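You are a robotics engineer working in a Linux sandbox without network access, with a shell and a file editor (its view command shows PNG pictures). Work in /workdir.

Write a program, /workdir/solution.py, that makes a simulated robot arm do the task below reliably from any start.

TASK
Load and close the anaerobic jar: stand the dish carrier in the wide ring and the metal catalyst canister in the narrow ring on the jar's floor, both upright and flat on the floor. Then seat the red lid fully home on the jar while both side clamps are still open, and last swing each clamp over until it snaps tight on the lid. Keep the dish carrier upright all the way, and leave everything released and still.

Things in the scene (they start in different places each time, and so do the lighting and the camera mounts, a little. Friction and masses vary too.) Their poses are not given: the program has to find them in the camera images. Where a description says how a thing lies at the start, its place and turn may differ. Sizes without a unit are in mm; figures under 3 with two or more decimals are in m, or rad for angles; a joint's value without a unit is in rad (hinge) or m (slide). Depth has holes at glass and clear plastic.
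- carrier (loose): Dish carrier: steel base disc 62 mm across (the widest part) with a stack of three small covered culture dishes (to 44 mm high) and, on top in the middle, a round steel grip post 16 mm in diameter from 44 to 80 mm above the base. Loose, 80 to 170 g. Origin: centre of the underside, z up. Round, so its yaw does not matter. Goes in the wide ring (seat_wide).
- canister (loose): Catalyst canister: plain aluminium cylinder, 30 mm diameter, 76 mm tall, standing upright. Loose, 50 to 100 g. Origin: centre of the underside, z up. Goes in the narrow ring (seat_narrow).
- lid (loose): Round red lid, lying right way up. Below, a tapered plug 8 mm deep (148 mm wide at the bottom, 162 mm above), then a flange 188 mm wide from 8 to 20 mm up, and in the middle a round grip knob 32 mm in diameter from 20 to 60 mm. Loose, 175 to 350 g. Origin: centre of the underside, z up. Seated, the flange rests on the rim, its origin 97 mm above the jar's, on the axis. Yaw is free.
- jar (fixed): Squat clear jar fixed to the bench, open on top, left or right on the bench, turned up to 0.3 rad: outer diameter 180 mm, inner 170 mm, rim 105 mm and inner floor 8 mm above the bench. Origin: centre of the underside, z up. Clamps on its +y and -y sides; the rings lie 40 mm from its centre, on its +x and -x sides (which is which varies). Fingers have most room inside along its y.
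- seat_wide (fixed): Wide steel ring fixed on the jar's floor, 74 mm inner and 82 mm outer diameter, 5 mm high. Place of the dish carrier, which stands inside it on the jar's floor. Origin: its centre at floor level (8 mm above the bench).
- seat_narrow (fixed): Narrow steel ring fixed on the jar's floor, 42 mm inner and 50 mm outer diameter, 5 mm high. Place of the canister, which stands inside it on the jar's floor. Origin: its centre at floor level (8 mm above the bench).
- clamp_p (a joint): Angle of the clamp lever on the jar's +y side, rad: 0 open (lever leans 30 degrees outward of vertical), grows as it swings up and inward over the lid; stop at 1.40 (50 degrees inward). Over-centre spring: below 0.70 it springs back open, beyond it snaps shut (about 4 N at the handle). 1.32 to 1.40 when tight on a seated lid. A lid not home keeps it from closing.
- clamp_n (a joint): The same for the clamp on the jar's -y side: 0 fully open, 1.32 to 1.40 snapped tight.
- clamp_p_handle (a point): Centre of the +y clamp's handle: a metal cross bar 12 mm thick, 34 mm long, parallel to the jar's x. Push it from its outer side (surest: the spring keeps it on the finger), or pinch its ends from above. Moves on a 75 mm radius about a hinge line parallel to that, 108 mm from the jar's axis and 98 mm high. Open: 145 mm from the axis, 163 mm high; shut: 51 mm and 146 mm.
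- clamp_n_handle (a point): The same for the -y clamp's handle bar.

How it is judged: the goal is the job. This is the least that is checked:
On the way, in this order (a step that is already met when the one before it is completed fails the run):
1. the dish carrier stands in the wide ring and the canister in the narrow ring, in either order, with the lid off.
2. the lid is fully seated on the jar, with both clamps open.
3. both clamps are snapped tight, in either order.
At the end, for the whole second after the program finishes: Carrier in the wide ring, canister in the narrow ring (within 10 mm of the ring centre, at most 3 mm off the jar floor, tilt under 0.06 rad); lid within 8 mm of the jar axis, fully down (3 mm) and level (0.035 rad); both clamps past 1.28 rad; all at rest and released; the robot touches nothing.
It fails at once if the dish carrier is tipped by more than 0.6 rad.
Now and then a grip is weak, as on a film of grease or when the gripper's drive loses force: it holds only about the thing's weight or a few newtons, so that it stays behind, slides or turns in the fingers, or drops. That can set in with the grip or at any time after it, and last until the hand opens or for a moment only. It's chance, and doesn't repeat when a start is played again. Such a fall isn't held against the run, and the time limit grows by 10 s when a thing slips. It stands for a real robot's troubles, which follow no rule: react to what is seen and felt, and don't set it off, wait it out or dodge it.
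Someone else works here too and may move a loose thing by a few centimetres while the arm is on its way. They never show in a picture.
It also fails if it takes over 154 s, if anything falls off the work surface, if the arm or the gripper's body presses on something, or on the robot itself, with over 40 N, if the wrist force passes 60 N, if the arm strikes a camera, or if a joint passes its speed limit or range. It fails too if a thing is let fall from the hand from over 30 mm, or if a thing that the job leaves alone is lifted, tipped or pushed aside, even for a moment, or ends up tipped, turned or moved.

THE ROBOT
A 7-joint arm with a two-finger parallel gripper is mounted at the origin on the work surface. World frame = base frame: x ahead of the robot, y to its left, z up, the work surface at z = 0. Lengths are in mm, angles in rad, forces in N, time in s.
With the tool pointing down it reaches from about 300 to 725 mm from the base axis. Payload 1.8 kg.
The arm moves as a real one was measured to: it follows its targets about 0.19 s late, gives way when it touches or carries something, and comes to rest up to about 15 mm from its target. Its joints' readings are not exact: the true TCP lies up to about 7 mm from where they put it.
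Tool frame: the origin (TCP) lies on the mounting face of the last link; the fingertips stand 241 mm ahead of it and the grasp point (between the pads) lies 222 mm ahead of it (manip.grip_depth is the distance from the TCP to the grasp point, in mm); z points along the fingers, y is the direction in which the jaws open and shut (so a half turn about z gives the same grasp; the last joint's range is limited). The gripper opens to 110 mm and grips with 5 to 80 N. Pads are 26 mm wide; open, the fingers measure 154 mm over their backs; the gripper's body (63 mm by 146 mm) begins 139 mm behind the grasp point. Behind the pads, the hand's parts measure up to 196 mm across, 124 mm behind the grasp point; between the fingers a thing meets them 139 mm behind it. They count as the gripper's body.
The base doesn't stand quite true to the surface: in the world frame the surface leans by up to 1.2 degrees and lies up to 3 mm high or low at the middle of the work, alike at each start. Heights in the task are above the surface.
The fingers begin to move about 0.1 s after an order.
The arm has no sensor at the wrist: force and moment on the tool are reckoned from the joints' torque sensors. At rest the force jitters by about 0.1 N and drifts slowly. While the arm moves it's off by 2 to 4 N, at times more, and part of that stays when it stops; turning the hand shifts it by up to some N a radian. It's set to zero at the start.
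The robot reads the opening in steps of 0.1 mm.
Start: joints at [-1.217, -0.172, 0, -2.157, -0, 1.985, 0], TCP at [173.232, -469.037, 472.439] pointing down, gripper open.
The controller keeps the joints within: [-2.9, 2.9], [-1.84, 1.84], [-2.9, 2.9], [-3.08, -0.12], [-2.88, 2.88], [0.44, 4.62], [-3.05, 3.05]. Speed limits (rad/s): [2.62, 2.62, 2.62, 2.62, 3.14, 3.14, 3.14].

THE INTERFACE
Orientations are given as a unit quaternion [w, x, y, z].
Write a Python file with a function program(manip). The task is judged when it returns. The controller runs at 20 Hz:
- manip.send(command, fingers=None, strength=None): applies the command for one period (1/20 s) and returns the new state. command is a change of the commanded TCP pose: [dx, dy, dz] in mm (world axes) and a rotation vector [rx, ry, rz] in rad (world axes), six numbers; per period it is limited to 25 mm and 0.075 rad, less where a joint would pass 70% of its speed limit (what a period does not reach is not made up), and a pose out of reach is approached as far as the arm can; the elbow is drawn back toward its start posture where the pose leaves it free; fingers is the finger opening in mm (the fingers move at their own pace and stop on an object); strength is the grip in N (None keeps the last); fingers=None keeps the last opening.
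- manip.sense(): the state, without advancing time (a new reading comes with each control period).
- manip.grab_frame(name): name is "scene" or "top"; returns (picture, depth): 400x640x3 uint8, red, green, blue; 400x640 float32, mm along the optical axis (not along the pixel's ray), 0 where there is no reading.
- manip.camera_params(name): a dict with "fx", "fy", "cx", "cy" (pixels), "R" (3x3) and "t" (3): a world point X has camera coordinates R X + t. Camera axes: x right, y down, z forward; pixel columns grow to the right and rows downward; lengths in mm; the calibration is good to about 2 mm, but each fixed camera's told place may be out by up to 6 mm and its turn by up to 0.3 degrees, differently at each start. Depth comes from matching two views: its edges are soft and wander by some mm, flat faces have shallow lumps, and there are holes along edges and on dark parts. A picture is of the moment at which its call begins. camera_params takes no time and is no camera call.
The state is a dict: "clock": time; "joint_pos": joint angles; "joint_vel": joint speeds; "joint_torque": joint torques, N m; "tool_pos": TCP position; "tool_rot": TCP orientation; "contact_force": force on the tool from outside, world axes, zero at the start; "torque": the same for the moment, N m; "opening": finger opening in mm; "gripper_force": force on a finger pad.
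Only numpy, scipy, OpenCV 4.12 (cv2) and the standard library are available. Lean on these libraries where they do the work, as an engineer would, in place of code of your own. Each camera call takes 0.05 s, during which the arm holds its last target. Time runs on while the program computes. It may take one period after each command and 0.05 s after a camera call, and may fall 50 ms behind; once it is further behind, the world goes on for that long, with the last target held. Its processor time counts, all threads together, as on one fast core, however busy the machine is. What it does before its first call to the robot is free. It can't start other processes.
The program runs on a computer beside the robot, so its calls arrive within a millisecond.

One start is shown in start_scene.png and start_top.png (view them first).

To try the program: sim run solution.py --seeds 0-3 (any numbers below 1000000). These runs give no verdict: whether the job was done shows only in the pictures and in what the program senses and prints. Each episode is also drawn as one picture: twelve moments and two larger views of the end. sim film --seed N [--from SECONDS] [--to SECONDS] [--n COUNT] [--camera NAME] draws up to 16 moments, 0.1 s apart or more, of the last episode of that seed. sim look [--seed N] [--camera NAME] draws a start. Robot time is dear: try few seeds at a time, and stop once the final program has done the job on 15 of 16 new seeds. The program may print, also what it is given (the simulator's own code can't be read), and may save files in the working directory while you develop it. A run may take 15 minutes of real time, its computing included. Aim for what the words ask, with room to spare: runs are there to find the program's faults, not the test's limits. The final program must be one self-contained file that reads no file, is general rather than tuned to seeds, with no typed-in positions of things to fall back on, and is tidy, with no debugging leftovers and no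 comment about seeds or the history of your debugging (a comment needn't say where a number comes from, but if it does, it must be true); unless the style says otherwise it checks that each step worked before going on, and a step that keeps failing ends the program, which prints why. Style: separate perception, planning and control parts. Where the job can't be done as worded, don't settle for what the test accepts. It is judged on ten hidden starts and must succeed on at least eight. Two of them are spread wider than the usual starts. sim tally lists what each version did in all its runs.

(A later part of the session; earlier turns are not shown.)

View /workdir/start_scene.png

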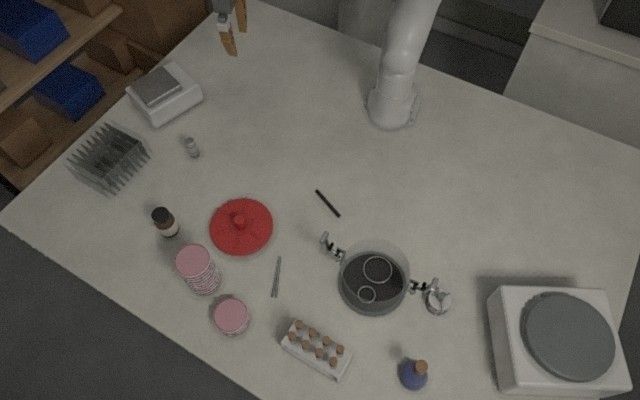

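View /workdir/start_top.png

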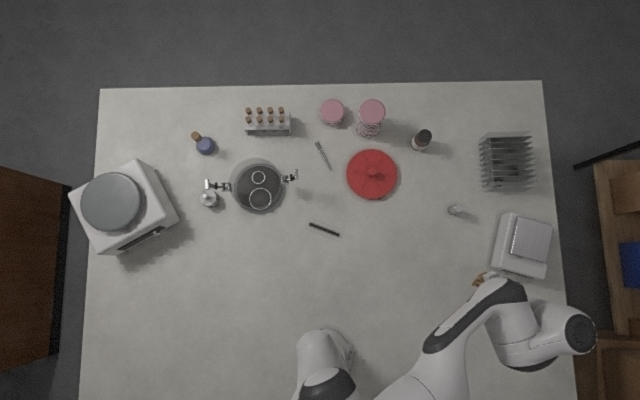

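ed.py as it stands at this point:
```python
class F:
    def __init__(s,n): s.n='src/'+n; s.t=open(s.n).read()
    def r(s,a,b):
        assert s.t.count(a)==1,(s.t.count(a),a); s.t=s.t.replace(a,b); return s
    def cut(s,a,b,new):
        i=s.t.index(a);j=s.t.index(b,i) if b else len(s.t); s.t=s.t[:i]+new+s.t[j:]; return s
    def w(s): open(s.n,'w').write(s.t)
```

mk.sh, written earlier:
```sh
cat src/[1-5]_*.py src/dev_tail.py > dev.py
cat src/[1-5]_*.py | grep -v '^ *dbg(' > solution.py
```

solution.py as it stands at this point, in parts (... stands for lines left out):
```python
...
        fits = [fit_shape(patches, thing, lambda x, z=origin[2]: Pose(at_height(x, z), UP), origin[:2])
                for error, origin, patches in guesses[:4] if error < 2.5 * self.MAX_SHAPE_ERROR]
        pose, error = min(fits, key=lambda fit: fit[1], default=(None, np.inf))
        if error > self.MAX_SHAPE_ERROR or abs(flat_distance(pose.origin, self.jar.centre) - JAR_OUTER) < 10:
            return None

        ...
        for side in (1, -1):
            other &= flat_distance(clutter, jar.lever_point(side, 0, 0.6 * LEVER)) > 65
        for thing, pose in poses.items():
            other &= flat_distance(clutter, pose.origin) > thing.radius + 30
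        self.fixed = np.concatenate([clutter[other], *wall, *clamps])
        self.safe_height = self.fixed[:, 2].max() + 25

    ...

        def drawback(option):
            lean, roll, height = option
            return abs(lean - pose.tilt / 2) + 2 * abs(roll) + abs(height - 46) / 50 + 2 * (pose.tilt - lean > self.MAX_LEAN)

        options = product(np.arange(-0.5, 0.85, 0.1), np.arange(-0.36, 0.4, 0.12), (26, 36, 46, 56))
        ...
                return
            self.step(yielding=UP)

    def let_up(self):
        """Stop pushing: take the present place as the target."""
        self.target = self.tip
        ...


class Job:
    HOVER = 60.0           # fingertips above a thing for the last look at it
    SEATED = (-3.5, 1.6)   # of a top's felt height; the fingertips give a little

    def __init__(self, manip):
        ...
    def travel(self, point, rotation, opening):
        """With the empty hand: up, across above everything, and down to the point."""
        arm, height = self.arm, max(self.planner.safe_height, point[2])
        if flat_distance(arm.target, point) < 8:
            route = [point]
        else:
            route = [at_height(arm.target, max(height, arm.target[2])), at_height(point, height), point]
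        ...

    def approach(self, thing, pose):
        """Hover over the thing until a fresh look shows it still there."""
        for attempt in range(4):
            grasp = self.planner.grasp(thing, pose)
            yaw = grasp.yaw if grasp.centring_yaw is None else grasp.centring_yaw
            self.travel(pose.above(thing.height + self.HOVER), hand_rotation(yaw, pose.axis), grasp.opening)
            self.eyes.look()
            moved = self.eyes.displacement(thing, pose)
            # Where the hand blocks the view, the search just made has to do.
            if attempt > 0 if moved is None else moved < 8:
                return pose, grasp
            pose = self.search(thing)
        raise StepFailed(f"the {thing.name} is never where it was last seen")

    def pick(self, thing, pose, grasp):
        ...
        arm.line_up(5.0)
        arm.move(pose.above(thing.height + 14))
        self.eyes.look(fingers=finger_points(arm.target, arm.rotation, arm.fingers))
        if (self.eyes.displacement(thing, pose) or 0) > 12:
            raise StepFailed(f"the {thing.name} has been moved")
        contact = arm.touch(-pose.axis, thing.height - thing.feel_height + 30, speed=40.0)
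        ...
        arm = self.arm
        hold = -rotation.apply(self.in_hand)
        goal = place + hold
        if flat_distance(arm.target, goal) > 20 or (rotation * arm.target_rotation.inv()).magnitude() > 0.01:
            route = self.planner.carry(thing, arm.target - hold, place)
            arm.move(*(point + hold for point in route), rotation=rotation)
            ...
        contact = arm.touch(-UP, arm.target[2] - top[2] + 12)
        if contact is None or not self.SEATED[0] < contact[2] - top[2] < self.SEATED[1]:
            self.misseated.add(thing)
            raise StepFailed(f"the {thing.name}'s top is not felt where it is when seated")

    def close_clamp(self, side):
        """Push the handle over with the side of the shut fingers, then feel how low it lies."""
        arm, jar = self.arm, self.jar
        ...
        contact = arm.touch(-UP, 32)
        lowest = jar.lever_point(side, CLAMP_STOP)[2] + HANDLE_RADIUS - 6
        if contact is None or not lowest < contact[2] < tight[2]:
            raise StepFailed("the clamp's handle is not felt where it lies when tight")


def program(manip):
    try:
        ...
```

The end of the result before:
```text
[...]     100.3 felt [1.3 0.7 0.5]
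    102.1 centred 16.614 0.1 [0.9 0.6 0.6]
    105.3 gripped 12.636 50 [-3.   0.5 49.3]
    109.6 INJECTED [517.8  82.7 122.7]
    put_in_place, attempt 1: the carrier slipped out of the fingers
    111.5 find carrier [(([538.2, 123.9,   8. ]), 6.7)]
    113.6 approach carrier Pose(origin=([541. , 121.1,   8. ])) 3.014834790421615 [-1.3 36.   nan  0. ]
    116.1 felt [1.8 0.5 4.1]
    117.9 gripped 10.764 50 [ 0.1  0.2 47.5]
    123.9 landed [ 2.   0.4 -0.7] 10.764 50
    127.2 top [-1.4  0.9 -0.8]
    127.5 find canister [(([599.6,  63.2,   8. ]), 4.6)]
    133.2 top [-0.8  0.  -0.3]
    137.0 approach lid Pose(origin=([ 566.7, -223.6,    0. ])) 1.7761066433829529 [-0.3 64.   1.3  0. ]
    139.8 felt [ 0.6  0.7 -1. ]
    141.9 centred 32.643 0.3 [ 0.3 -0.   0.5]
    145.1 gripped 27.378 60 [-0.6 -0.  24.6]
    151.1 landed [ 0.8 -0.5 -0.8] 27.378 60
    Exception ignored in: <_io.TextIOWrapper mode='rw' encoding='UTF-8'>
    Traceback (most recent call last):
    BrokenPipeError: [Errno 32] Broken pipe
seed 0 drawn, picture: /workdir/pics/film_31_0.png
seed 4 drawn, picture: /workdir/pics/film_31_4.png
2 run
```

```bash
cd /workdir; python3 - <<'E'
from ed import F
f=F('3_plan.py')
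f.r("            other &= flat_distance(clutter, pose.origin) > thing.radius + 30\n","""            for radius, _, top in thing.shape:  # the taller a part, the further its depth edges smear
                other &= (flat_distance(clutter, pose.origin) > radius + 12 + 0.35 * top) | (clutter[:, 2] > top + 15)
""")
f.r("            return abs(lean - pose.tilt / 2) + 2 * abs(roll) + abs(height - 46) / 50 + 2 * (pose.tilt - lean > self.MAX_LEAN)","            needs_second_grip = pose.tilt - lean > self.MAX_LEAN\n            return abs(lean - pose.tilt / 2) + 2 * abs(roll) + abs(height - 46) / 50 + 2 * needs_second_grip")
f.w()
f=F('2_perc.py')
f.r("        if error > self.MAX_SHAPE_ERROR or abs(","        limit = self.MAX_SHAPE_ERROR * (1.3 if last_place is None else 1.0)  # at the start it must be there\n        if error > limit or abs(")
f.w()
f=F('5_job.py')
f.r("""            # Where the hand blocks the view, the search just made has to do.
            if attempt > 0 if moved is None else moved < 8:
                return pose, grasp
            pose = self.search(thing)
""","""            if moved is not None and moved < self.UNMOVED:
                return pose, grasp
            if just_found and (moved is None or moved < self.MOVED):  # the search saw more than this look can
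                return pose, grasp
            pose, just_found = self.search(thing), True
""")
f.r("        for attempt in range(4):\n            grasp","        just_found = False\n        for _ in range(4):\n            grasp")
f.r("or 0) > 12:","or 0) > self.MOVED:")
f.r("    HOVER = 60.0           # fingertips above a thing for the last look at it\n    SEATED = (-3.5, 1.6)   #","    HOVER = 60.0                # of the fingertips above a thing, to look at it again\n    UNMOVED, MOVED = 8.0, 13.0  # a seen shift between these two is doubtful\n    SEATED = (-3.5, 1.6)        #")
f.r("        if flat_distance(arm.target, point) < 8:\n","        if flat_distance(arm.target, point) < 8 and arm.turn_to(rotation) < 0.3:\n")
f.r("(rotation * arm.target_rotation.inv()).magnitude() > 0.01","arm.turn_to(rotation) > 0.01")
f.r("is when seated\")\n","is when seated\")\n        print(f\"The {thing.name} is seated: its top is felt {contact[2] - top[2]:+.1f} mm from its due height.\")\n")
f.r("lies when tight\")\n","lies when tight\")\n        print(f\"Clamp {side:+d} is tight: its handle's top is felt at {contact[2]:.1f} mm.\")\n")
f.w()
F('4_ctl.py').r("    def let_up","    def turn_to(self, rotation):\n        return (rotation * self.target_rotation.inv()).magnitude()\n\n    def let_up").w()
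E
echo "{}" > inj.txt; sh mk.sh; awk 'length>120{print FILENAME": "FNR}' solution.py; sed -n '/^# -* control/,$p' solution.py
```

```bash
cd /workdir; sed -n '/^# -* perception/,/^# -* control/p' solution.py | cut -c1-130 | head -c 29500
```

```text
solution.py: 616
# -------------------------------------------------------------------- control

def ease(u):
    u = np.clip(u, 0, 1)
    return u ** 3 * (10 - 15 * u + 6 * u ** 2)


class Arm:
    """Moves the point between the fingertips in the bench frame, and feels for contact.

    The arm is soft and late, so an integrator on the error to the delayed
    target takes out what friction and load leave.
    """
    DELAY = 4  # periods
    GAIN = np.repeat([0.16, 0.22], 3)
    ERROR_LIMIT = np.repeat([3.2, 0.01], 3)
    BIAS_LIMIT = np.repeat([25.0, 0.07], 3)
    SPEED, ACCELERATION, TURN_SPEED = 450.0, 650.0, 1.3
    BUMP_FORCE, MAX_STRENGTH = 22.0, 80.0

    def __init__(self, manip, bench_plane):
        self.manip = manip
        self.level, self.origin = tilt_to(plane_normal(bench_plane)), bench_plane[2] * UP
        self.forces = deque(maxlen=40)
        self.held = None
        self.lifting_from = None  # set from a grip until the hand has left the place
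        self.read(manip.sense())
        self.target, self.target_rotation = self.tip, self.rotation
        self.sent = self.tip, self.rotation
        self.targets = deque([self.sent] * (self.DELAY + 1), maxlen=self.DELAY + 1)
        self.error, self.bias = np.zeros(6), np.zeros(6)
        self.fingers, self.strength = min(self.opening, 110.0), 20.0

    def read(self, state):
        self.rotation = self.level.inv() * Rotation.from_quat(np.roll(state["tool_rot"], -1))
        self.tip = self.level.inv().apply(state["tool_pos"] - self.origin) + self.rotation.apply(FINGER_LENGTH * UP)
        self.forces.append(np.array(state["contact_force"]))
        self.opening, self.pad_force = state["opening"], state["gripper_force"]

    def shift_frame(self, offset):
        """From now on, call p what has been called p + offset."""
        self.origin = self.origin + self.level.apply(offset)
        self.tip, self.target = self.tip - offset, self.target - offset
        self.sent = self.sent[0] - offset, self.sent[1]
        self.targets.extend([(point - offset, rotation) for point, rotation in self.targets])

    def step(self, yielding=None):
        """One period toward the target; errors along the yielding direction are left alone."""
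        tip, rotation = self.target + self.bias[:3], Rotation.from_rotvec(self.bias[3:]) * self.target_rotation
        last_tip, last_rotation = self.sent
        turn = (rotation * last_rotation.inv()).as_rotvec()
        turn *= min(1.0, 0.074 / (np.linalg.norm(turn) + 1e-9))
        rotation = Rotation.from_rotvec(turn) * last_rotation
        swing = rotation.apply(FINGER_LENGTH * UP) - last_rotation.apply(FINGER_LENGTH * UP)
        shift = tip - last_tip - swing
        shift *= min(1.0, 24.9 / (np.linalg.norm(shift) + 1e-9))
        self.sent = last_tip + shift + swing, rotation
        self.read(self.manip.send(self.level.apply([shift, turn]).ravel(), self.fingers, self.strength))

        self.targets.append((self.target, self.target_rotation))
        due, due_rotation = self.targets[0]
        self.error = np.r_[due - self.tip, (due_rotation * self.rotation.inv()).as_rotvec()]
        if yielding is not None:
            self.error[:3] -= (self.error[:3] @ yielding) * yielding
        # Errors during a fast crossing pass by themselves, and are not worth storing up.
        calm = 1 / (1 + (flat_distance(self.targets[1][0], due) / PERIOD / 90) ** 4)
        self.bias += calm * self.GAIN * np.clip(self.error, -self.ERROR_LIMIT, self.ERROR_LIMIT)
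        self.bias = np.clip(self.bias, -self.BIAS_LIMIT, self.BIAS_LIMIT)
        if self.held:
            self.check_grip()

    def check_grip(self):
        """Tighten a grip that slackens; give up a weak one while the thing can still go straight back down."""
        name = self.held.name
        if self.opening < 0.45 * self.held.grip_width:
            self.held = None
            raise StepFailed(f"the {name} slipped out of the fingers")
        if self.pad_force < 0.8 * self.held.strength:
            self.strength = self.MAX_STRENGTH
        if self.lifting_from is not None:
            if flat_distance(self.target, self.lifting_from) > 10:
                self.lifting_from = None
            elif self.pad_force < self.held.strength / 2:
                self.lifting_from = None
                raise StepFailed(f"the grip on the {name} went weak")

    def wait(self, seconds):
        for _ in range(round(seconds / PERIOD)):
            self.step()

    def settle(self, tolerance=2.5, patience=1.0):
        for _ in range(round(patience / PERIOD)):
            if (np.linalg.norm(self.target - self.tip) < tolerance
                    and (self.target_rotation * self.rotation.inv()).magnitude() < 0.008 * tolerance):
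                return
            self.step()

    def line_up(self, tolerance, patience=1.5):
        """Wait until the fingertips stay right under or over the target."""
        steady = 0
        for _ in range(round(patience / PERIOD)):
            steady = steady + 1 if flat_distance(self.target, self.tip) < tolerance else 0
            if steady == 3:
                return
            self.step(yielding=UP)

    def turn_to(self, rotation):
        return (rotation * self.target_rotation.inv()).magnitude()

    def let_up(self):
        """Stop pushing: take the present place as the target."""
        self.target = self.tip
        self.targets.extend([(self.tip, self.target_rotation)] * len(self.targets))

    def check_bump(self):
        if (np.linalg.norm(self.forces[-1] - self.forces[0]) > self.BUMP_FORCE
                or np.linalg.norm(self.error[:3]) > 35):
            self.let_up()
            self.bias[:] = 0
            self.wait(0.5)
            self.forces.extend([self.forces[-1]] * self.forces.maxlen)
            raise StepFailed("the hand ran into something")

    def move(self, *waypoints, rotation=None, speed=SPEED):
        """Smoothly through the waypoints, corners rounded; the hand turns on the longest level leg."""
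        start, start_rotation = self.target, self.target_rotation
        legs = np.diff([start, *waypoints], axis=0)
        lengths = np.linalg.norm(legs, axis=1)
        times = np.maximum(1.875 * lengths / speed, np.sqrt(5.8 * lengths / self.ACCELERATION)) + PERIOD
        turn = np.zeros(3) if rotation is None else (rotation * start_rotation.inv()).as_rotvec()
        facing = start_rotation.apply([1, 0, 0])
        if abs(np.arctan2(facing[1], facing[0]) + turn[2]) > np.pi:  # the last joint cannot go that way round
            turn -= 2 * np.pi * unit(turn)
        turning = np.argmax(np.hypot(legs[:, 0], legs[:, 1]))
        times[turning] = max(times[turning], np.pi / 2 * np.linalg.norm(turn) / self.TURN_SPEED)
        begins = np.r_[0, np.cumsum(times[:-1] - 0.25 * np.minimum(times[:-1], times[1:]))]
        for now in np.arange(PERIOD, begins[-1] + times[-1] + PERIOD, PERIOD):
            progress = np.clip((now - begins) / times, 0, 1)
            self.target = start + ease(progress) @ legs
            turned = np.sin(np.pi / 2 * progress[turning]) ** 2
            self.target_rotation = Rotation.from_rotvec(turned * turn) * start_rotation
            self.step()
            self.check_bump()

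    def trace(self, points, speed):
        """Along a line of close points at a steady speed."""
        points = np.array([self.target, *points])
        along = np.r_[0, np.cumsum(np.linalg.norm(np.diff(points, axis=0), axis=1))]
        for covered in np.arange(0, along[-1], speed * PERIOD) + speed * PERIOD:
            self.target = np.array([np.interp(covered, along, column) for column in points.T])
            self.step()
            self.check_bump()

    def touch(self, direction, distance, speed=25.0):
        """Advance until the fingers or the held thing meet something; the tip's place then, or None."""
        start, trail = self.target, [self.tip] * 3
        free_force = np.mean(list(self.forces)[-8:], axis=0)
        stride = speed * PERIOD
        for count in range(1, int(distance / stride) + self.DELAY + 3):
            self.target = start + min(count * stride, distance) * direction
            self.step(yielding=direction)
            trail.append(self.tip)
            resistance = (free_force - np.mean(list(self.forces)[-3:], axis=0)) @ direction
            stalled = (trail[-1] - trail[-4]) @ direction < 1.2 * stride
            if resistance > 9 or stalled and (resistance > 4 if self.held else self.pad_force > 0.5):
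                self.step(yielding=direction)
                self.let_up()
                return self.tip
        return None

    def midway(self, point):
        """Where closing fingers bring a point: onto the plane midway between the pads."""
        jaws = self.rotation.apply([0, 1, 0])
        return point + ((self.tip - point) @ jaws) * jaws

    def slide_fingers(self, opening, speed=60.0):
        count = int(abs(opening - self.opening) / (speed * PERIOD)) + 2
        for self.fingers in np.linspace(self.opening, opening, count)[1:]:
            self.step()
        self.wait(0.2)

    def grip(self, thing):
        self.strength = thing.strength
        self.slide_fingers(thing.grip_width - 2)
        self.fingers = 0.0
        self.wait(0.3)
        if not -8 < self.opening - thing.grip_width < 4:
            raise StepFailed(f"the fingers closed to {self.opening:.0f} mm, not on the {thing.name}")
        if self.pad_force < thing.strength / 2:
            raise StepFailed(f"the grip on the {thing.name} is only {self.pad_force:.0f} N")
        self.held, self.lifting_from = thing, self.target

    def release(self):
        self.held = None
        self.slide_fingers(self.opening + 16, speed=40.0)
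        self.strength = 20.0


# -------------------------------------------------------------------- the job

def insist(step, *arguments, recover=None, attempts=4):
    """Run a step until it works and return the number of tries; one that keeps failing ends the job."""
    for attempt in range(1, attempts + 1):
        try:
            if recover and attempt > 1:
                recover()
            step(*arguments)
            return attempt
        except StepFailed as failure:
            print(f"{step.__name__}, attempt {attempt}: {failure}")
            reason = failure
    if recover:
        recover()
    raise JobFailed(f"{step.__name__} failed {attempts} times, last because {reason}")


class Job:
    HOVER = 60.0                # of the fingertips above a thing, to look at it again
    UNMOVED, MOVED = 8.0, 13.0  # a seen shift between these two is doubtful
    SEATED = (-3.5, 1.6)        # of a top's felt height; the fingertips give a little

    def __init__(self, manip):
        self.manip, self.eyes = manip, Eyes(manip)
        self.jar = self.planner = self.arm = self.home = None
        self.last_place = {}   # where each thing was last seen or set down
        self.misseated = set()  # things felt to stand badly in their seats
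        self.in_hand = None    # the held thing's origin from the fingertips, along the hand's axes
        self.picked_at = None  # its place and the hand's rotation when it was gripped

    def run(self):
        insist(self.take_stock)
        insist(self.feel_jar, recover=self.withdraw)
        insist(self.put_in_place, CANISTER, recover=self.withdraw)
        if insist(self.put_in_place, CARRIER, recover=self.withdraw) > 1:
            self.planner.poses[CANISTER] = None  # a mishap with the carrier may have upset it
            insist(self.put_in_place, CANISTER, recover=self.withdraw)
        insist(self.put_in_place, LID, recover=self.withdraw)
        for side in (1, -1):
            insist(self.close_clamp, side, recover=self.withdraw)
        self.withdraw()
        self.arm.wait(0.5)

    def take_stock(self):
        bench_plane = self.eyes.calibrate()
        poses = {thing: self.eyes.find(thing) for thing in (LID, CARRIER, CANISTER)}
        for thing, pose in poses.items():
            if pose is None:
                raise StepFailed(f"the {thing.name} is not to be seen")
            self.last_place[thing] = pose.origin
        self.jar = self.eyes.jar
        self.planner = Planner(self.jar, self.eyes.clutter(), poses)
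        self.arm = Arm(self.manip, bench_plane)
        self.home = self.arm.tip

    def travel(self, point, rotation, opening):
        """With the empty hand: up, across above everything, and down to the point."""
        arm, height = self.arm, max(self.planner.safe_height, point[2])
        if flat_distance(arm.target, point) < 8 and arm.turn_to(rotation) < 0.3:
            route = [point]
        else:
            route = [at_height(arm.target, max(height, arm.target[2])), at_height(point, height), point]
        if arm.target[2] < JAR_RIM + 10 and len(route) > 1:
            arm.move(route.pop(0))
        arm.fingers = opening
        arm.move(*route, rotation=rotation)

    def withdraw(self):
        """Let go and rise; a thing still held is first put back where it was picked up."""
        arm = self.arm
        if arm.held:
            try:
                self.set_down(arm.held, *self.picked_at)
            except StepFailed as failure:
                if arm.held:
                    raise JobFailed(f"the {arm.held.name} cannot be put back: {failure}") from None
        if arm.pad_force > 1 and arm.opening > 6:
            arm.release()
        arm.move(at_height(arm.target, max(arm.target[2], self.planner.safe_height)))
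        arm.wait(0.3)

    def stand_aside(self):
        """Take the arm out of both cameras' way: to its start, or the like place on the other side."""
        park = at_height([self.home[0], np.copysign(self.home[1], self.arm.tip[1])], self.home[2])
        self.travel(park, hand_rotation(self.jar.yaw), self.arm.fingers)

    def feel_jar(self):
        """Touch the jar's wall on four sides and its floor, and shift the arm's frame to match."""
        arm, jar = self.arm, self.jar
        centre = jar.point(0, 0, JAR_RIM - 24)
        self.travel(centre, hand_rotation(jar.yaw), 0.0)
        contacts = []
        for axis in (heading(jar.yaw), heading(jar.yaw + np.pi / 2)):
            for sign in (1, -1):
                free_way = 45 if sign > 0 else (contacts[-1] - centre) @ axis - 120
                arm.move(centre + free_way * axis)
                contacts.append(arm.touch(sign * axis, 60, speed=30.0))
                if contacts[-1] is None:
                    raise StepFailed("the jar's wall is not where it was seen")
            centre = centre + ((np.mean(contacts[-2:], axis=0) - centre) @ axis) * axis
        beside_rings = centre - jar.centre + jar.point(-8 * jar.wide_side, -32, 0)
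        arm.move(beside_rings, at_height(beside_rings, JAR_FLOOR + 25))
        floor = arm.touch(-UP, 50)
        if floor is None:
            raise StepFailed("the jar's floor is not where it was seen")
        rise = floor[2] - JAR_FLOOR
        middle, misfit = jar_axis_from(jar.local(np.array(contacts)), JAR_RIM + rise)
        if misfit > 2.5:
            raise StepFailed(f"the touches miss the jar's shape by {misfit:.1f} mm")
        arm.shift_frame(jar.point(*middle, rise) - jar.centre)

    def put_in_place(self, thing):
        seat = self.jar.seat(thing)
        pose, self.planner.poses[thing] = self.planner.poses[thing], None
        pose = pose or self.search(thing)
        if np.linalg.norm(pose.origin - seat) < 8 and thing not in self.misseated:
            self.travel(seat + (thing.height + 14) * UP, hand_rotation(self.jar.yaw), 4.0)
        else:
            self.pick(thing, *self.approach(thing, pose))
            self.misseated.discard(thing)
            self.set_down(thing, seat, hand_rotation(self.jar.yaw))
        self.check_seated(thing)
        self.planner.poses[thing] = Pose(seat, UP)

    def search(self, thing):
        """Find a thing again, from aside if need be; a fallen canister is stood up."""
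        for _ in range(3):
            self.eyes.look(3)
            pose = self.eyes.find(thing, self.last_place[thing])
            if pose is None:
                self.stand_aside()
                self.eyes.look(4)
                pose = self.eyes.find(thing, self.last_place[thing])
            if pose:
                self.last_place[thing] = pose.origin
                return pose
            fallen = self.eyes.find_fallen_canister(self.last_place[thing]) if thing is CANISTER else None
            if fallen is None:
                break
            self.right_canister(fallen)
        raise StepFailed(f"the {thing.name} is nowhere to be seen right way up")

    def right_canister(self, pose):
        """Stand a fallen canister on the bench, or else lay it where there is room for that."""
        arm, opening = self.arm, CANISTER.grip_width + 18
        tip, rotation = self.planner.fallen_grasp(pose, opening)
        destination = self.planner.righting(pose, rotation)
        forward = rotation.apply(UP)
        run_in = (JAR_RIM + 10 - tip[2]) / -forward[2] if self.jar.surrounds(tip) else 40
        self.travel(tip - run_in * forward, rotation, opening)
        arm.settle()
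        contact = arm.touch(forward, run_in + 3, speed=60.0)
        if contact is not None and (tip - contact) @ forward > 10:
            arm.move(tip - run_in * forward)
            raise StepFailed("the fingers do not get around the fallen canister")
        self.grip(CANISTER, pose.origin)
        self.set_down(CANISTER, *destination)
        self.withdraw()

    def approach(self, thing, pose):
        """Hover over the thing until a fresh look shows it still there."""
        just_found = False
        for _ in range(4):
            grasp = self.planner.grasp(thing, pose)
            yaw = grasp.yaw if grasp.centring_yaw is None else grasp.centring_yaw
            self.travel(pose.above(thing.height + self.HOVER), hand_rotation(yaw, pose.axis), grasp.opening)
            self.eyes.look()
            moved = self.eyes.displacement(thing, pose)
            if moved is not None and moved < self.UNMOVED:
                return pose, grasp
            if just_found and (moved is None or moved < self.MOVED):  # the search saw more than this look can
                return pose, grasp
            pose, just_found = self.search(thing), True
        raise StepFailed(f"the {thing.name} is never where it was last seen")

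    def pick(self, thing, pose, grasp):
        """Feel the thing's height, centre it between the fingers both ways, and grip it."""
        arm = self.arm
        arm.fingers = min(thing.feel_opening, grasp.opening)
        arm.line_up(5.0)
        arm.move(pose.above(thing.height + 14))
        self.eyes.look(fingers=finger_points(arm.target, arm.rotation, arm.fingers))
        if (self.eyes.displacement(thing, pose) or 0) > self.MOVED:
            raise StepFailed(f"the {thing.name} has been moved")
        contact = arm.touch(-pose.axis, thing.height - thing.feel_height + 30, speed=40.0)
        if contact is None or abs((contact - pose.above(thing.feel_height)) @ pose.axis) > 9:
            raise StepFailed(f"the {thing.name} is not felt where it was seen")
        pose = Pose(pose.above((contact - pose.origin) @ pose.axis - thing.feel_height), pose.axis)
        if thing.grip_height < thing.feel_height:
            arm.move(pose.above(thing.feel_height + 10))
            arm.wait(0.2)
            arm.slide_fingers(grasp.opening, speed=300.0)
        arm.move(pose.above(thing.grip_height), speed=120.0)
        arm.settle()
        origin = pose.origin
        if grasp.centring_yaw is not None:
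            arm.slide_fingers(thing.grip_width + 0.5, speed=45.0)
            origin = arm.midway(origin)
            arm.slide_fingers(thing.grip_width + 20, speed=200.0)
            arm.move(pose.above(thing.grip_height + grasp.turn_lift), speed=120.0)
            arm.move(arm.target, rotation=hand_rotation(grasp.yaw, pose.axis))
            arm.move(pose.above(thing.grip_height), speed=100.0)
            arm.settle(4.0)
        self.grip(thing, origin)

    def grip(self, thing, origin):
        arm = self.arm
        arm.grip(thing)
        self.in_hand = arm.rotation.inv().apply(arm.midway(origin) - arm.tip)
        self.picked_at = arm.midway(origin), arm.target_rotation

    def set_down(self, thing, place, rotation):
        """Carry the held thing to a place, lower it until it bears, and let go."""
        arm = self.arm
        hold = -rotation.apply(self.in_hand)
        goal = place + hold
        if flat_distance(arm.target, goal) > 20 or arm.turn_to(rotation) > 0.01:
            route = self.planner.carry(thing, arm.target - hold, place)
            arm.move(*(point + hold for point in route), rotation=rotation)
            arm.line_up(5.0)
        else:
            clear = max(arm.target[2], goal[2] + 12)
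            arm.move(at_height(arm.target, clear), at_height(goal, clear))
        excess = self.lower(goal)
        if thing is not LID and self.jar.surrounds(place) and abs(excess - RING_HEIGHT) < 2.7:
            excess = self.seek_ring(goal, excess)
        if excess > thing.height - thing.grip_height:
            raise StepFailed(f"something is in the {thing.name}'s way")
        arm.wait(0.2)
        arm.release()
        self.last_place[thing] = place

    def lower(self, goal):
        """Lower the held thing until it bears; returns how far above the goal the fingertips then are."""
        arm = self.arm
        if arm.target[2] > goal[2] + 30:
            arm.touch(-UP, arm.target[2] - goal[2] - 30, speed=110.0)
        contact = arm.touch(-UP, max(arm.target[2] - goal[2] - 10, 0), speed=35.0)
        if contact is None:
            arm.line_up(1.6)
            arm.touch(-UP, 28, speed=20.0)
        return arm.tip[2] - goal[2]

    def seek_ring(self, goal, excess):
        """The thing seems to bear on its ring: try either way along the pads, and stay where it sinks."""
        arm = self.arm
        for shift in (8, -8, 0):
            place = goal + shift * heading(self.jar.yaw)
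            arm.move(arm.target + 12 * UP, at_height(place, arm.target[2] + 12))
            arm.line_up(2.0)
            landing = self.lower(place)
            if landing < excess - 2:
                break
        return landing

    def check_seated(self, thing):
        """Feel the top of the thing: it stands too high if it is caught on a ring or the rim."""
        arm, top = self.arm, self.jar.seat(thing) + thing.height * UP
        arm.move(at_height(arm.target, max(top[2], arm.target[2]) + 14), speed=150.0)
        arm.settle(5.0)
        arm.slide_fingers(4.0, speed=300.0)
        contact = arm.touch(-UP, arm.target[2] - top[2] + 12)
        if contact is None or not self.SEATED[0] < contact[2] - top[2] < self.SEATED[1]:
            self.misseated.add(thing)
            raise StepFailed(f"the {thing.name}'s top is not felt where it is when seated")
        print(f"The {thing.name} is seated: its top is felt {contact[2] - top[2]:+.1f} mm from its due height.")

    def close_clamp(self, side):
        """Push the handle over with the side of the shut fingers, then feel how low it lies."""
        arm, jar = self.arm, self.jar
        stroke = self.planner.clamp_stroke(side)
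        self.travel(stroke[0], hand_rotation(jar.yaw + np.copysign(np.pi / 2, jar.centre[1])), 0.0)
        arm.settle(4.0)
        arm.trace(stroke[1:], speed=65.0)
        arm.wait(0.3)
        tight = jar.lever_point(side, CLAMP_TIGHT) + HANDLE_RADIUS * UP
        arm.move(at_height(arm.target, tight[2] + 20), tight + 16 * UP)
        contact = arm.touch(-UP, 32)
        lowest = jar.lever_point(side, CLAMP_STOP)[2] + HANDLE_RADIUS - 6
        if contact is None or not lowest < contact[2] < tight[2]:
            raise StepFailed("the clamp's handle is not felt where it lies when tight")
        print(f"Clamp {side:+d} is tight: its handle's top is felt at {contact[2]:.1f} mm.")


def program(manip):
    try:
        Job(manip).run()
        print("The jar is loaded, closed and clamped.")
    except (JobFailed, StepFailed) as failure:
        print(f"Stopped: {failure}")
```

```text
# ----------------------------------------------------------------- perception

OCCLUDER_HEIGHT = 125.0  # what stands higher is taken to hide things, not to be one of them


def fit_plane(points, tolerances):
    """Coefficients of z = a x + b y + c, leaving out ever closer outliers."""
    design = np.c_[points[:, :2], np.ones(len(points))]
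    keep = np.ones(len(points), bool)
    for tolerance in tolerances:
        plane = np.linalg.lstsq(design[keep], points[keep, 2], rcond=None)[0]
        keep = np.abs(design @ plane - points[:, 2]) < tolerance
    return plane


def plane_normal(plane):
    return unit([-plane[0], -plane[1], 1.0])


def tilt_to(axis):
    """The shortest rotation that takes the vertical to the axis."""
    return Rotation.align_vectors([axis], [UP])[0]


def circle(radius, count=48):
    angles = np.linspace(0, 2 * np.pi, count, endpoint=False)
    return radius * np.c_[np.cos(angles), np.sin(angles), np.zeros(count)]


def within_reach(points):
    distance = np.hypot(points[..., 0], points[..., 1])
    return (distance > REACH[0]) & (distance < REACH[1]) & (points[..., 0] > 0)


class Camera:
    """A pinhole camera whose told pose can be corrected."""

    def __init__(self, manip, name):
        told = manip.camera_params(name)
        self.manip, self.name = manip, name
        self.focal = np.array([told["fx"], told["fy"]])
        self.middle = np.array([told["cx"], told["cy"]])
        self.axes = np.array(told["R"], float)
        self.position = -self.axes.T @ told["t"]
        self.rays = None
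        self.blocked = np.zeros((400, 640), bool)  # by the open clamps
        self.correct(np.eye(3), np.zeros(3))

    def correct(self, turn, shift):
        self.axes = self.axes @ turn.T
        self.position = turn @ self.position + shift
        pixels = np.dstack(np.meshgrid(np.arange(640), np.arange(400)))
        self.rays = np.dstack([(pixels - self.middle) / self.focal, np.ones((400, 640))]) @ self.axes

    def project(self, points):
        local = (points - self.position) @ self.axes.T
        return local[..., :2] / local[..., 2:] * self.focal + self.middle

    def mask(self, points):
        """The pixels in which these points may hide a thing."""
        columns, rows = np.clip(np.round(self.project(points)).astype(int), 0, (639, 399)).T
        mask = np.zeros((400, 640), np.uint8)
        mask[rows, columns] = 1
        return cv2.dilate(mask, cv2.getStructuringElement(cv2.MORPH_ELLIPSE, (9, 9))) > 0

    def view(self, frames):
        pictures, depths = zip(*(self.manip.grab_frame(self.name) for _ in range(frames)))
        readings = np.count_nonzero(depths, axis=0)
        depth = np.sum(depths, axis=0) / np.maximum(readings, 1)
        return View(self, np.mean(pictures, axis=0, dtype=np.float32), depth)


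class View:
    """One camera's picture, with a 3-D point for each pixel that has depth."""

    def __init__(self, camera, colour, depth):
        self.camera, self.colour, self.depth = camera, colour, depth
        self.valid = depth > 0
        self.points = camera.position + camera.rays * depth[..., None]
        self.height = np.where(self.valid, self.points[..., 2], 0).astype(np.float32)
        self.red = colour[..., 0] > 1.45 * np.maximum(colour[..., 1], colour[..., 2]) + 3
        self.hidden = self.near_higher(OCCLUDER_HEIGHT, 3) | camera.blocked

    def near_higher(self, height, pixels):
        """Mask of all that stands above the height, grown by some pixels."""
        kernel = np.ones((2 * pixels + 1,) * 2, np.uint8)
        return cv2.dilate((self.height > height).astype(np.uint8), kernel) > 0

    def bench_plane(self):
        low = self.valid & (np.abs(self.height) < 35) & within_reach(self.points)
        return fit_plane(self.points[low][::3], (12, 8, 5, 5, 5))

    def find_jar(self, around, span):
        """The jar, from its two bright rings on the dark floor; None if not seen."""
        grey = self.colour.mean(axis=2)
        ground = cv2.morphologyEx(grey, cv2.MORPH_OPEN, np.ones((4, 4), np.uint8))
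        bench = np.median(grey[self.valid & (np.abs(self.height) < 5)])
        lines = cv2.morphologyEx(grey, cv2.MORPH_TOPHAT, np.ones((5, 5), np.uint8)) / bench
        lines = np.minimum(lines, 0.4) * ((ground < 0.75 * bench) & (np.abs(self.height) < 30))
        lines = cv2.GaussianBlur(lines.astype(np.float32), (0, 0), 0.6)

        cell = 2.0
        steps = np.arange(-span, span, cell)
        grid = np.stack(np.broadcast_arrays(around[0] + steps[:, None], around[1] + steps,
                                            JAR_FLOOR + RING_HEIGHT), axis=-1)
        plan = cv2.remap(lines, self.camera.project(grid).astype(np.float32), None, cv2.INTER_LINEAR)
        spread = cell * np.hypot(*np.mgrid[-26:27, -26:27])

        def ring_response(radius):
            on, beside = np.abs(spread - radius) < 2.5, np.abs(np.abs(spread - radius) - 9) < 2
            return cv2.filter2D(plan, -1, on / on.sum() - beside / beside.sum())

        wide_response = ring_response(WIDE_RING)
        wide = grid.reshape(-1, 3)[wide_response.argmax()]
        narrow_response = ring_response(NARROW_RING)
        narrow_response[np.abs(flat_distance(grid, wide) - 2 * RING_OFFSET) > 5] = 0
        narrow = grid.reshape(-1, 3)[narrow_response.argmax()]
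        if min(wide_response.max(), narrow_response.max()) < 0.025:
            return None
        side = 1 if wide[0] > narrow[0] else -1

        def as_jar(x):
            return Jar(at_height(x, 0), x[2] / RING_OFFSET, side)

        def darkness(x):
            jar = as_jar(x)
            rings = np.r_[jar.seat(CARRIER) + circle(WIDE_RING, 80), jar.seat(CANISTER) + circle(NARROW_RING)]
            pixels = self.camera.project(rings + (RING_HEIGHT - 1) * UP)
            return -ndimage.map_coordinates(lines, pixels.T[::-1], order=1).mean()

        along = side * (wide - narrow)
        start = at_height((wide + narrow) / 2, RING_OFFSET * np.arctan2(along[1], along[0]))
        simplex = start + 1.5 * np.r_[np.zeros((1, 3)), np.eye(3)]
        best = optimize.minimize(darkness, start, method="Nelder-Mead",
                                 options={"initial_simplex": simplex, "xatol": 0.02})
        return as_jar(best.x)

    def find_lid(self):
        """The lid's pose from its red face and outline, and the share of the outline seen."""
        labels, count = ndimage.label(self.red & (np.abs(self.height - 100) < 130))
        if count == 0:
            return None, 0.0
        mask = labels == 1 + np.bincount(labels.ravel())[1:].argmax()
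        face = self.points[ndimage.binary_erosion(mask, iterations=4) & self.valid]
        if len(face) < 200:
            return None, 0.0
        plane = fit_plane(face, (20, 10, 6, 5, 5))
        axis, middle = plane_normal(plane), face.mean(axis=0)
        middle[2] = plane @ at_height(middle, 1)
        if axis[2] > np.cos(0.1) and middle[2] < LID_FLANGE + 6:
            axis, middle[2] = UP, LID_FLANGE

        # The outline is drawn by the flange's upper and lower edges: take the level between.
        edge_level = LID_FLANGE - 6
        middle = middle - 6 * axis
        contours = cv2.findContours(mask.astype(np.uint8), cv2.RETR_EXTERNAL, cv2.CHAIN_APPROX_NONE)[0]
        columns, rows = max(contours, key=len)[:, 0].T
        unhidden = ~self.near_higher(face[:, 2].max() + 30, 4)[rows, columns]
        rays = self.camera.rays[rows[unhidden], columns[unhidden]]
        if len(rays) < 30:
            return None, 0.0
        offset = self.camera.position - middle
        turn = tilt_to(axis)
        outline = turn.inv().apply(offset - rays * (offset @ axis / (rays @ axis))[:, None])
        fit = optimize.least_squares(lambda x: flat_distance(outline, x) - (LID_RADIUS - 1),
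                                     np.zeros(2), loss="cauchy", f_scale=3.0)
        spokes = outline[np.abs(fit.fun) < 4, :2] - fit.x
        sectors = np.histogram(np.arctan2(spokes[:, 1], spokes[:, 0]), 36, (-np.pi, np.pi))[0]
        return Pose(middle + turn.apply(at_height(fit.x, -edge_level)), axis), np.mean(sectors > 0)

    def summits(self, low, where):
        """Local high points above a height and within a mask, other than on the lid."""
        height = cv2.morphologyEx(self.height * (where & ~self.hidden), cv2.MORPH_CLOSE, np.ones((3, 3)))
        smooth = cv2.GaussianBlur(height, (0, 0), 1.0) * self.valid
        peak = (smooth == cv2.dilate(smooth, np.ones((7, 7)))) & (smooth > low)
        return self.points[peak & ~self.red & within_reach(self.points)]

    def edge_strength(self, thing, origins):
        """For each place of the upright thing, how well its widest part's edges show in the picture."""
        radius, bottom, top = thing.shape[0]
        toward = unit(at_height(self.camera.position - origins.mean(axis=0), 0))
        rim = circle(1.0, 32)
        foot = rim[rim @ toward > 0]
        sides = np.repeat([np.cross(UP, toward), np.cross(toward, UP)], 6, axis=0)
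        normals = np.r_[rim, foot, sides]
        heights = np.r_[np.full(len(rim), top), np.full(len(foot), bottom), np.tile(np.linspace(bottom, top, 6), 2)]
        grey = np.log(self.colour.mean(axis=2) + 10)

        def sample(image, distance):
            pixels = self.camera.project(origins[:, None] + distance * normals + heights[:, None] * UP)
            return ndimage.map_coordinates(image, [pixels[..., 1], pixels[..., 0]], order=1)

        contrast = np.abs(sample(grey, radius + 2) - sample(grey, radius - 2))
        hidden = sample(self.hidden.astype(np.float32), radius).any(axis=0)
        return (np.tanh(contrast / 0.08) * ~hidden).mean(axis=1)

    def dark_marks(self, size):
        """How much darker each pixel is than its surroundings, for marks under a size in pixels."""
        grey = np.log(self.colour.mean(axis=2) + 10)
        return cv2.morphologyEx(grey, cv2.MORPH_BLACKHAT, np.ones((size, size), np.uint8))

    def seam_strength(self, pose):
        """How clearly a dark line runs round the canister where its cap begins, if the pose is right."""
        across = unit(np.cross(pose.axis, self.camera.position - pose.origin))
        angles = np.linspace(-0.8, 0.8, 11)[:, None]
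        arc = CANISTER.radius * (np.cos(angles) * np.cross(across, pose.axis) + np.sin(angles) * across)
        pixels = self.camera.project(np.array([pose.above(height) + arc for height in range(53, 69)]))
        marks = ndimage.map_coordinates(self.dark_marks(3) * ~self.hidden, [pixels[..., 1], pixels[..., 0]], order=1)
        return np.percentile(marks, 30, axis=1).max()


class Patch:
    """The part of a view around a point, for comparing with a thing's shape."""
    HALF_SIZE, BLUR = 26, 1.8  # pixels

    def __init__(self, view, point, floor):
        column, row = np.clip(view.camera.project(point).astype(int), 0, (639, 399))
        window = np.s_[max(row - self.HALF_SIZE, 0):row + self.HALF_SIZE,
                       max(column - self.HALF_SIZE, 0):column + self.HALF_SIZE]
        self.eye, self.rays = view.camera.position, view.camera.rays[window]
        self.height, self.floor = view.height[window], floor
        self.usable = view.valid[window] & ~view.hidden[window]

    def render(self, thing, pose):
        """The heights that the camera would read with the thing in this pose."""
        eye = self.eye - pose.origin
        eye_along, along = eye @ pose.axis, self.rays @ pose.axis + 1e-9
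        a = np.sum(self.rays ** 2, axis=2) - along ** 2 + 1e-9
        b = self.rays @ eye - along * eye_along
        heights = np.full(along.shape, float(self.floor))
        for radius, bottom, top in thing.shape:
            root = np.sqrt(np.maximum(b ** 2 - a * (eye @ eye - eye_along ** 2 - radius ** 2), 0))
            ends = (bottom - eye_along) / along, (top - eye_along) / along
            enter = np.maximum((-b - root) / a, np.minimum(*ends))
            leave = np.minimum((-b + root) / a, np.maximum(*ends))
            hit = np.where(enter < leave, self.eye[2] + enter * self.rays[..., 2], 0)
            heights = np.maximum(heights, hit)
        return cv2.GaussianBlur(heights, (0, 0), self.BLUR)


def fit_shape(patches, thing, pose_of, start, least_seen=0.5):
    """Fit pose_of(x) to the patches; returns the pose and its shape error."""
    def cost(x):
        pose = pose_of(x)
        return sum(np.log1p(((p.render(thing, pose) - p.height)[p.usable] / 12) ** 2).sum() for p in patches)

    simplex = start + 5.0 * np.r_[np.zeros((1, len(start))), np.eye(len(start))]
    best = optimize.minimize(cost, start, method="Nelder-Mead", options={
        "initial_simplex": simplex, "xatol": 0.4, "fatol": 1.0, "maxfev": 25 * len(start)})
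    return pose_of(best.x), shape_error(patches, thing, pose_of(best.x), least_seen)


def shape_error(patches, thing, pose, least_seen=0.5):
    """Mean height error on and around the thing; infinite if too little of it is in sight."""
    errors, seen = [], 0.0
    for patch in patches:
        model = patch.render(thing, pose)
        body = model > patch.floor + 15
        seen += (body & patch.usable).sum() / max(body.sum(), 1)
        errors.append((model - patch.height)[ndimage.binary_dilation(body, iterations=3) & patch.usable])
    return np.minimum(np.abs(np.concatenate(errors)), 35).mean() if seen > least_seen else np.inf


class Eyes:
    """Both cameras, levelled on the bench and made to agree on the jar."""
    MAX_SHAPE_ERROR = 9.0

    def __init__(self, manip):
        self.cameras = [Camera(manip, "top"), Camera(manip, "scene")]
        self.views, self.first_views, self.jar, self.lid = [], [], None, None

    def look(self, frames=2, fingers=None):
        """Take new views; points on the fingers, if given, are masked out."""
        self.views = [camera.view(frames) for camera in self.cameras]
        if fingers is not None:
            for view in self.views:
                view.hidden |= view.camera.mask(fingers)

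    def calibrate(self):
        """Find bench and jar; returns the bench's plane in the robot's frame."""
        self.look(4)
        planes = [view.bench_plane() for view in self.views]
        for camera, plane in zip(self.cameras, planes):
            level = tilt_to(plane_normal(plane)).inv()
            camera.correct(level.as_matrix(), level.apply(-plane[2] * UP))
        self.views = [View(v.camera, v.colour, v.depth) for v in self.views]

        first = self.views[0].find_jar((np.mean(REACH), 0), 450)
        second = first and self.views[1].find_jar(first.centre, 120)
        if not second or flat_distance(first.centre, second.centre) > 35:
            raise StepFailed("the cameras do not agree on the jar's rings")
        self.jar = Jar((first.centre + second.centre) / 2, (first.yaw + second.yaw) / 2, first.wide_side)
        for camera, jar in zip(self.cameras, (first, second)):
            camera.correct(np.eye(3), self.jar.centre - jar.centre)
            camera.blocked = camera.mask(self.jar.open_clamps())
        self.views = self.first_views = [View(v.camera, v.colour, v.depth) for v in self.views]
        return np.mean(planes, axis=0)

    def support(self, point):
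        """Height of what a thing at this place would rest on."""
        if self.jar.surrounds(point):
            return JAR_FLOOR
        if self.lid and flat_distance(point, self.lid.origin) < LID_RADIUS:
            return LID_FLANGE
        return 0.0

    def patches(self, point):
        floor = self.support(point)
        return [Patch(view, at_height(point, floor + 35), floor) for view in self.views]

    def candidates(self, low, last_place):
        """High points that may be a thing: anywhere, or else near its last place or new since the start."""
        found = []
        for view, first in zip(self.views, self.first_views):
            where = True
            if last_place is not None:
                new = view.height > cv2.dilate(first.height, np.ones((5, 5))) + 12
                where = new | (flat_distance(view.points, last_place) < 80)
            found.append(view.summits(low, where))
        found = np.concatenate(found)
        return found[np.abs(flat_distance(found, self.jar.centre) - JAR_OUTER - 2) > 8]

    def find(self, thing, last_place=None):
        """Pose of a thing that is right way up in the latest views, or None."""
        if thing is LID:
            pose, seen = max((view.find_lid() for view in self.views), key=lambda found: found[1])
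            if seen < 0.3:
                return None
            self.lid = pose
            return pose
        guesses = []
        for summit in self.candidates(0.7 * thing.shape[0][2], last_place):
            pose, patches = Pose(at_height(summit, self.support(summit)), UP), self.patches(summit)
            guesses.append((shape_error(patches, thing, pose, 0.2), pose.origin, patches))
        guesses.sort(key=lambda guess: guess[0])
        fits = [fit_shape(patches, thing, lambda x, z=origin[2]: Pose(at_height(x, z), UP), origin[:2])
                for error, origin, patches in guesses[:4] if error < 2.5 * self.MAX_SHAPE_ERROR]
        pose, error = min(fits, key=lambda fit: fit[1], default=(None, np.inf))
        limit = self.MAX_SHAPE_ERROR * (1.3 if last_place is None else 1.0)  # at the start it must be there
        if error > limit or abs(flat_distance(pose.origin, self.jar.centre) - JAR_OUTER) < 10:
            return None

        # Depth edges wander by some mm; the picture's edges do not.
        shifts = np.mgrid[-7:7.5:0.7, -7:7.5:0.7, :1].reshape(3, -1).T
        score = sum(view.edge_strength(thing, pose.origin + shifts) for view in self.views)
        score -= 0.0015 * np.sum(shifts ** 2, axis=1)
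        return Pose(pose.origin + shifts[score.argmax()], UP)

    def displacement(self, thing, pose):
        """How far the thing is from this pose: infinite if it is gone, None if the place is hidden."""
        if thing is LID:
            seen = self.find(LID)
            return flat_distance(seen.origin, pose.origin) if seen else None
        seen, error = fit_shape(self.patches(pose.origin), thing,
                                lambda x: Pose(at_height(x, pose.origin[2]), pose.axis), pose.origin[:2], 0.25)
        if error == np.inf:
            return None
        return flat_distance(seen.origin, pose.origin) if error < 1.3 * self.MAX_SHAPE_ERROR else np.inf

    def find_fallen_canister(self, last_place):
        """Pose of the canister if it leans or lies somewhere, else None."""
        half, radius = CANISTER.height / 2, CANISTER.radius

        def pose_of(x):
            """From the middle's place and the arcs through which the top is swung round and down."""
            azimuth, tilt = x[2] / half, min(abs(x[3]) / half, np.pi / 2)
            axis = leaning(azimuth, tilt)
            middle = at_height(x, self.support(x) + half * np.cos(tilt) + radius * np.sin(tilt))
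            return Pose(middle - half * axis, axis)

        guesses = []
        for summit in self.candidates(18, last_place):
            patches = self.patches(summit)
            starts = [np.r_[summit[:2], half * azimuth, half * np.pi / 2] for azimuth in np.arange(6) * np.pi / 6]
            starts += [np.r_[(summit - 12 * heading(azimuth))[:2], half * azimuth, half * 0.45]
                       for azimuth in np.arange(6) * np.pi / 3]
            guesses += [(shape_error(patches, CANISTER, pose_of(x)), x, patches) for x in starts]
        guesses.sort(key=lambda guess: guess[0])
        fits = [fit_shape(patches, CANISTER, pose_of, x) for _, x, patches in guesses[:4]]
        pose, error = min(fits, key=lambda fit: fit[1], default=(None, np.inf))
        if error > self.MAX_SHAPE_ERROR:
            return None
        if pose.tilt > 1.3:
            flipped = Pose(pose.above(CANISTER.height), -pose.axis)
            pose = max(pose, flipped, key=lambda p: sum(view.seam_strength(p) for view in self.views))
        return pose

    def clutter(self):
        """Points on everything that stands or lies on the bench; the arm must be raised."""
        clouds = []
        for view in self.views:
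            in_sight = view.valid & ~view.near_higher(215, 6)
            clouds.append(view.points[in_sight & (view.height > 12)])
            flat_marks = in_sight & (np.abs(view.height) <= 12) & (view.dark_marks(9) > 0.15)
            clouds.append(view.points[flat_marks] * [1, 1, 0])
        cloud = np.concatenate(clouds)
        cloud = cloud[(cloud[:, 0] > 200) & (np.hypot(cloud[:, 0], cloud[:, 1]) < REACH[1] + 150)]
        cloud = 4.0 * np.unique(np.round(cloud / 4.0), axis=0)
        return cloud[cKDTree(cloud).query(cloud, k=[6])[0][:, 0] < 10]  # without stray readings


# ------------------------------------------------------------------- planning

def hand_rotation(yaw, axis=UP):
    """The hand pointing against the axis, its jaws moving square to the yaw."""
    return tilt_to(axis) * Rotation.from_euler("xz", [np.pi, yaw])


def surface_points(thing, pose):
    rings = [circle(r, 36) + z * UP for radius, bottom, top in thing.shape
             for r in np.arange(radius, 0, -15) for z in (bottom, top)]
    return pose.origin + tilt_to(pose.axis).apply(np.concatenate(rings))


def finger_thickness(behind_tip):
    return np.minimum(3.5 + 0.46 * behind_tip, 43)


def finger_points(tip, rotation, opening):
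    local = [(x, side * (opening / 2 + share * finger_thickness(behind)), -behind)
             for behind in range(0, 70, 10) for side in (1, -1) for share in (0, 0.5, 1)
             for x in (-PAD_HALF_WIDTH, 0, PAD_HALF_WIDTH)]
    return tip + rotation.apply(local)


def wrist_in_reach(tip, rotation):
    wrist = tip - rotation.apply(WRIST_TO_TIP * UP)
    return np.linalg.norm(wrist - SHOULDER) < WRIST_REACH and np.hypot(*wrist[:2]) > REACH[0]


def jar_axis_from(contacts, rim):
    """Centre of the jar from the places where the shut fingers met its rim, and the worst misfit.

    The contacts are fingertip positions along the jar's own axes.
    """
    def misfit(x):
        corner_x = np.abs(contacts[:, 0] - x[0]) + PAD_HALF_WIDTH
        corner_y = np.abs(contacts[:, 1] - x[1]) + finger_thickness(rim - contacts[:, 2])
        return np.hypot(corner_x, corner_y) - JAR_INNER

    fit = optimize.least_squares(misfit, contacts[:, :2].mean(axis=0))
    return fit.x, np.abs(fit.fun).max()


def hand_clearance(cloud, tip, rotation, opening):
    """Least sideways gap between the hand, coming in along its fingers, and the points."""
    local = rotation.inv().apply(cloud - tip)[cloud[:, 2] > 0]
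    x, y, behind = np.abs(local[:, 0]), np.abs(local[:, 1]), 2 - local[:, 2]
    half_y = opening / 2 + finger_thickness(behind)
    body = behind > 150
    gap = np.maximum(x - np.where(body, 32, PAD_HALF_WIDTH), y - np.maximum(half_y, 73 * body))
    return np.min(gap[behind > 0], initial=100.0)


@dataclass
class Grasp:
    yaw: float
    opening: float
    centring_yaw: float = None  # a quarter turn from yaw, if there is room for it
    turn_lift: float = 0.0      # how far the hand must rise to turn from one to the other


class Planner:
    """Keeps a map of the bench and chooses grasps and routes in it."""
    HEADROOM = 35.0  # under a carried thing, which may slide down in the fingers
    MARGIN = 10.0    # beside the hand
    MAX_LEAN = 1.1   # of the hand from the vertical

    def __init__(self, jar, clutter, poses):
        self.jar, self.poses = jar, dict(poses)
        wall = [jar.centre + circle(r, 90) + z * UP for r in (JAR_INNER, JAR_OUTER) for z in np.linspace(15, JAR_RIM, 7)]
        clamps = [point + circle(HANDLE_RADIUS, 6) + HANDLE_RADIUS * UP for point in jar.open_clamps()]
        other = flat_distance(clutter, jar.centre) > JAR_OUTER + 15
        for side in (1, -1):
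            other &= flat_distance(clutter, jar.lever_point(side, 0, 0.6 * LEVER)) > 65
        for thing, pose in poses.items():
            for radius, _, top in thing.shape:  # the taller a part, the further its depth edges smear
                other &= (flat_distance(clutter, pose.origin) > radius + 12 + 0.35 * top) | (clutter[:, 2] > top + 15)
        self.fixed = np.concatenate([clutter[other], *wall, *clamps])
        self.safe_height = self.fixed[:, 2].max() + 25

    def obstacles(self, but):
        return np.concatenate([self.fixed] + [surface_points(thing, pose) for thing, pose in self.poses.items()
                                              if thing is not but and pose is not None])

    def grasp(self, thing, pose):
        """Two yaws a quarter turn apart that leave the hand room, else the one that leaves most."""
        cloud = self.obstacles(thing)
        cloud = cloud[flat_distance(cloud, pose.origin) < 200]
        turns = np.radians(np.arange(-90, 91, 15))
        yaws = self.jar.yaw + turns

        def gaps(opening, lift):
            tip = pose.above(thing.grip_height + lift)
            return np.array([hand_clearance(cloud, tip, hand_rotation(yaw, pose.axis), opening) for yaw in yaws])

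        for opening in (thing.opening, thing.grip_width + 20):
            room = np.minimum(gaps(opening, 0), 2 * self.MARGIN)
            pairs = [pair for i in range(7) for pair in ((i, i + 6), (i + 6, i))]
            first, last = max(pairs, key=lambda p: min(room[p[0]], room[p[1]]) - abs(turns[p[1]]) + 0.1 * turns[p[0]])
            if min(room[first], room[last]) > self.MARGIN and pose.tilt == 0:
                swept = slice(min(first, last), max(first, last) + 1)
                lifts = (lift for lift in range(0, 150, 30)
                         if gaps(thing.grip_width + 20, lift)[swept].min() > self.MARGIN)
                return Grasp(yaws[last], opening, yaws[first], next(lifts, 150))
        return Grasp(yaws[np.argmax(room - np.abs(turns))], opening)

    def fallen_grasp(self, pose, opening):
        """Fingertip place and rotation for a leaning or lying canister.

        At best the hand leans half of the way with it, and so leans the other half to the
        other side once the canister is upright.  It may also roll about the canister.
        """
        cloud = self.obstacles(CANISTER)
        cloud = cloud[flat_distance(cloud, pose.origin) < 300]
        azimuth = np.arctan2(pose.axis[1], pose.axis[0])
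        yaw = (azimuth + np.pi / 2) % np.pi - np.pi / 2
        floor = pose.origin[2] - CANISTER.radius * np.sin(pose.tilt)

        def drawback(option):
            lean, roll, height = option
            needs_second_grip = pose.tilt - lean > self.MAX_LEAN
            return abs(lean - pose.tilt / 2) + 2 * abs(roll) + abs(height - 46) / 50 + 2 * needs_second_grip

        options = product(np.arange(-0.5, 0.85, 0.1), np.arange(-0.36, 0.4, 0.12), (26, 36, 46, 56))
        for lean, roll, height in sorted(options, key=drawback):
            rotation = Rotation.from_rotvec(roll * pose.axis) * hand_rotation(yaw, leaning(azimuth, lean))
            along_pads, jaws, forward = rotation.as_matrix().T
            centre = pose.above(height)
            spare = centre[2] - floor - 2 - PAD_HALF_WIDTH * abs(along_pads[2]) - opening / 2 * abs(jaws[2])
            tip = centre + min(18, spare / -forward[2]) * forward
            if (spare > 0 and wrist_in_reach(at_height(tip, self.safe_height) - 40 * forward, rotation)
                    and hand_clearance(cloud, tip, rotation, opening) > 4):
                return tip, rotation
        raise JobFailed("the canister has fallen where the hand cannot get at it")

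    def righting(self, pose, rotation):
        """Where and how turned to set a fallen canister down: upright if the hand can lean so far, else lying."""
        righted = tilt_to(pose.axis).inv() * rotation
        if -righted.apply(UP)[2] > np.cos(self.MAX_LEAN):
            return self.free_spot(pose.origin, righted), righted
        level = tilt_to(unit(at_height(pose.axis, 0))) * righted
        return self.free_spot(pose.origin, level) + CANISTER.radius * UP, level

    def free_spot(self, near, rotation):
        """A bare place on the bench where the hand, so turned, can set the canister down."""
        cloud = self.obstacles(CANISTER)
        spots = np.mgrid[300:650:25, -450:451:25, :1].reshape(3, -1).T.astype(float)
        spots = spots[np.hypot(spots[:, 0], spots[:, 1]) > REACH[0] + 80]
        spots = spots[cKDTree(cloud[:, :2]).query(spots[:, :2])[0] > 95]
        for spot in spots[np.argsort(flat_distance(spots, near))]:
            tip = spot + 30 * UP
            if (wrist_in_reach(tip, rotation) and wrist_in_reach(at_height(spot, self.safe_height), hand_rotation(0))
                    and hand_clearance(cloud, tip, rotation, 60) > 2 * self.MARGIN):
                return spot
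        raise JobFailed("there is no free place to stand the canister")

    def carry(self, thing, start, goal):
        """Waypoints of the thing's origin: out from under anything, up, and across to above the goal."""
        cloud = self.obstacles(thing)
        route = []
        if not self.jar.surrounds(start):
            high = cloud[(cloud[:, 2] > start[2] + 45) & (flat_distance(cloud, start) < thing.radius + 80)]
            spots = start + np.concatenate([np.zeros((1, 3))] + [circle(r, 16) for r in (10, 20, 30, 40)])
            start_up = max(spots, key=lambda spot: np.min(flat_distance(high, spot), initial=thing.radius + 18)
                           - 0.1 * flat_distance(spot, start))
            if flat_distance(start_up, start) > 0:
                route, start = [
```

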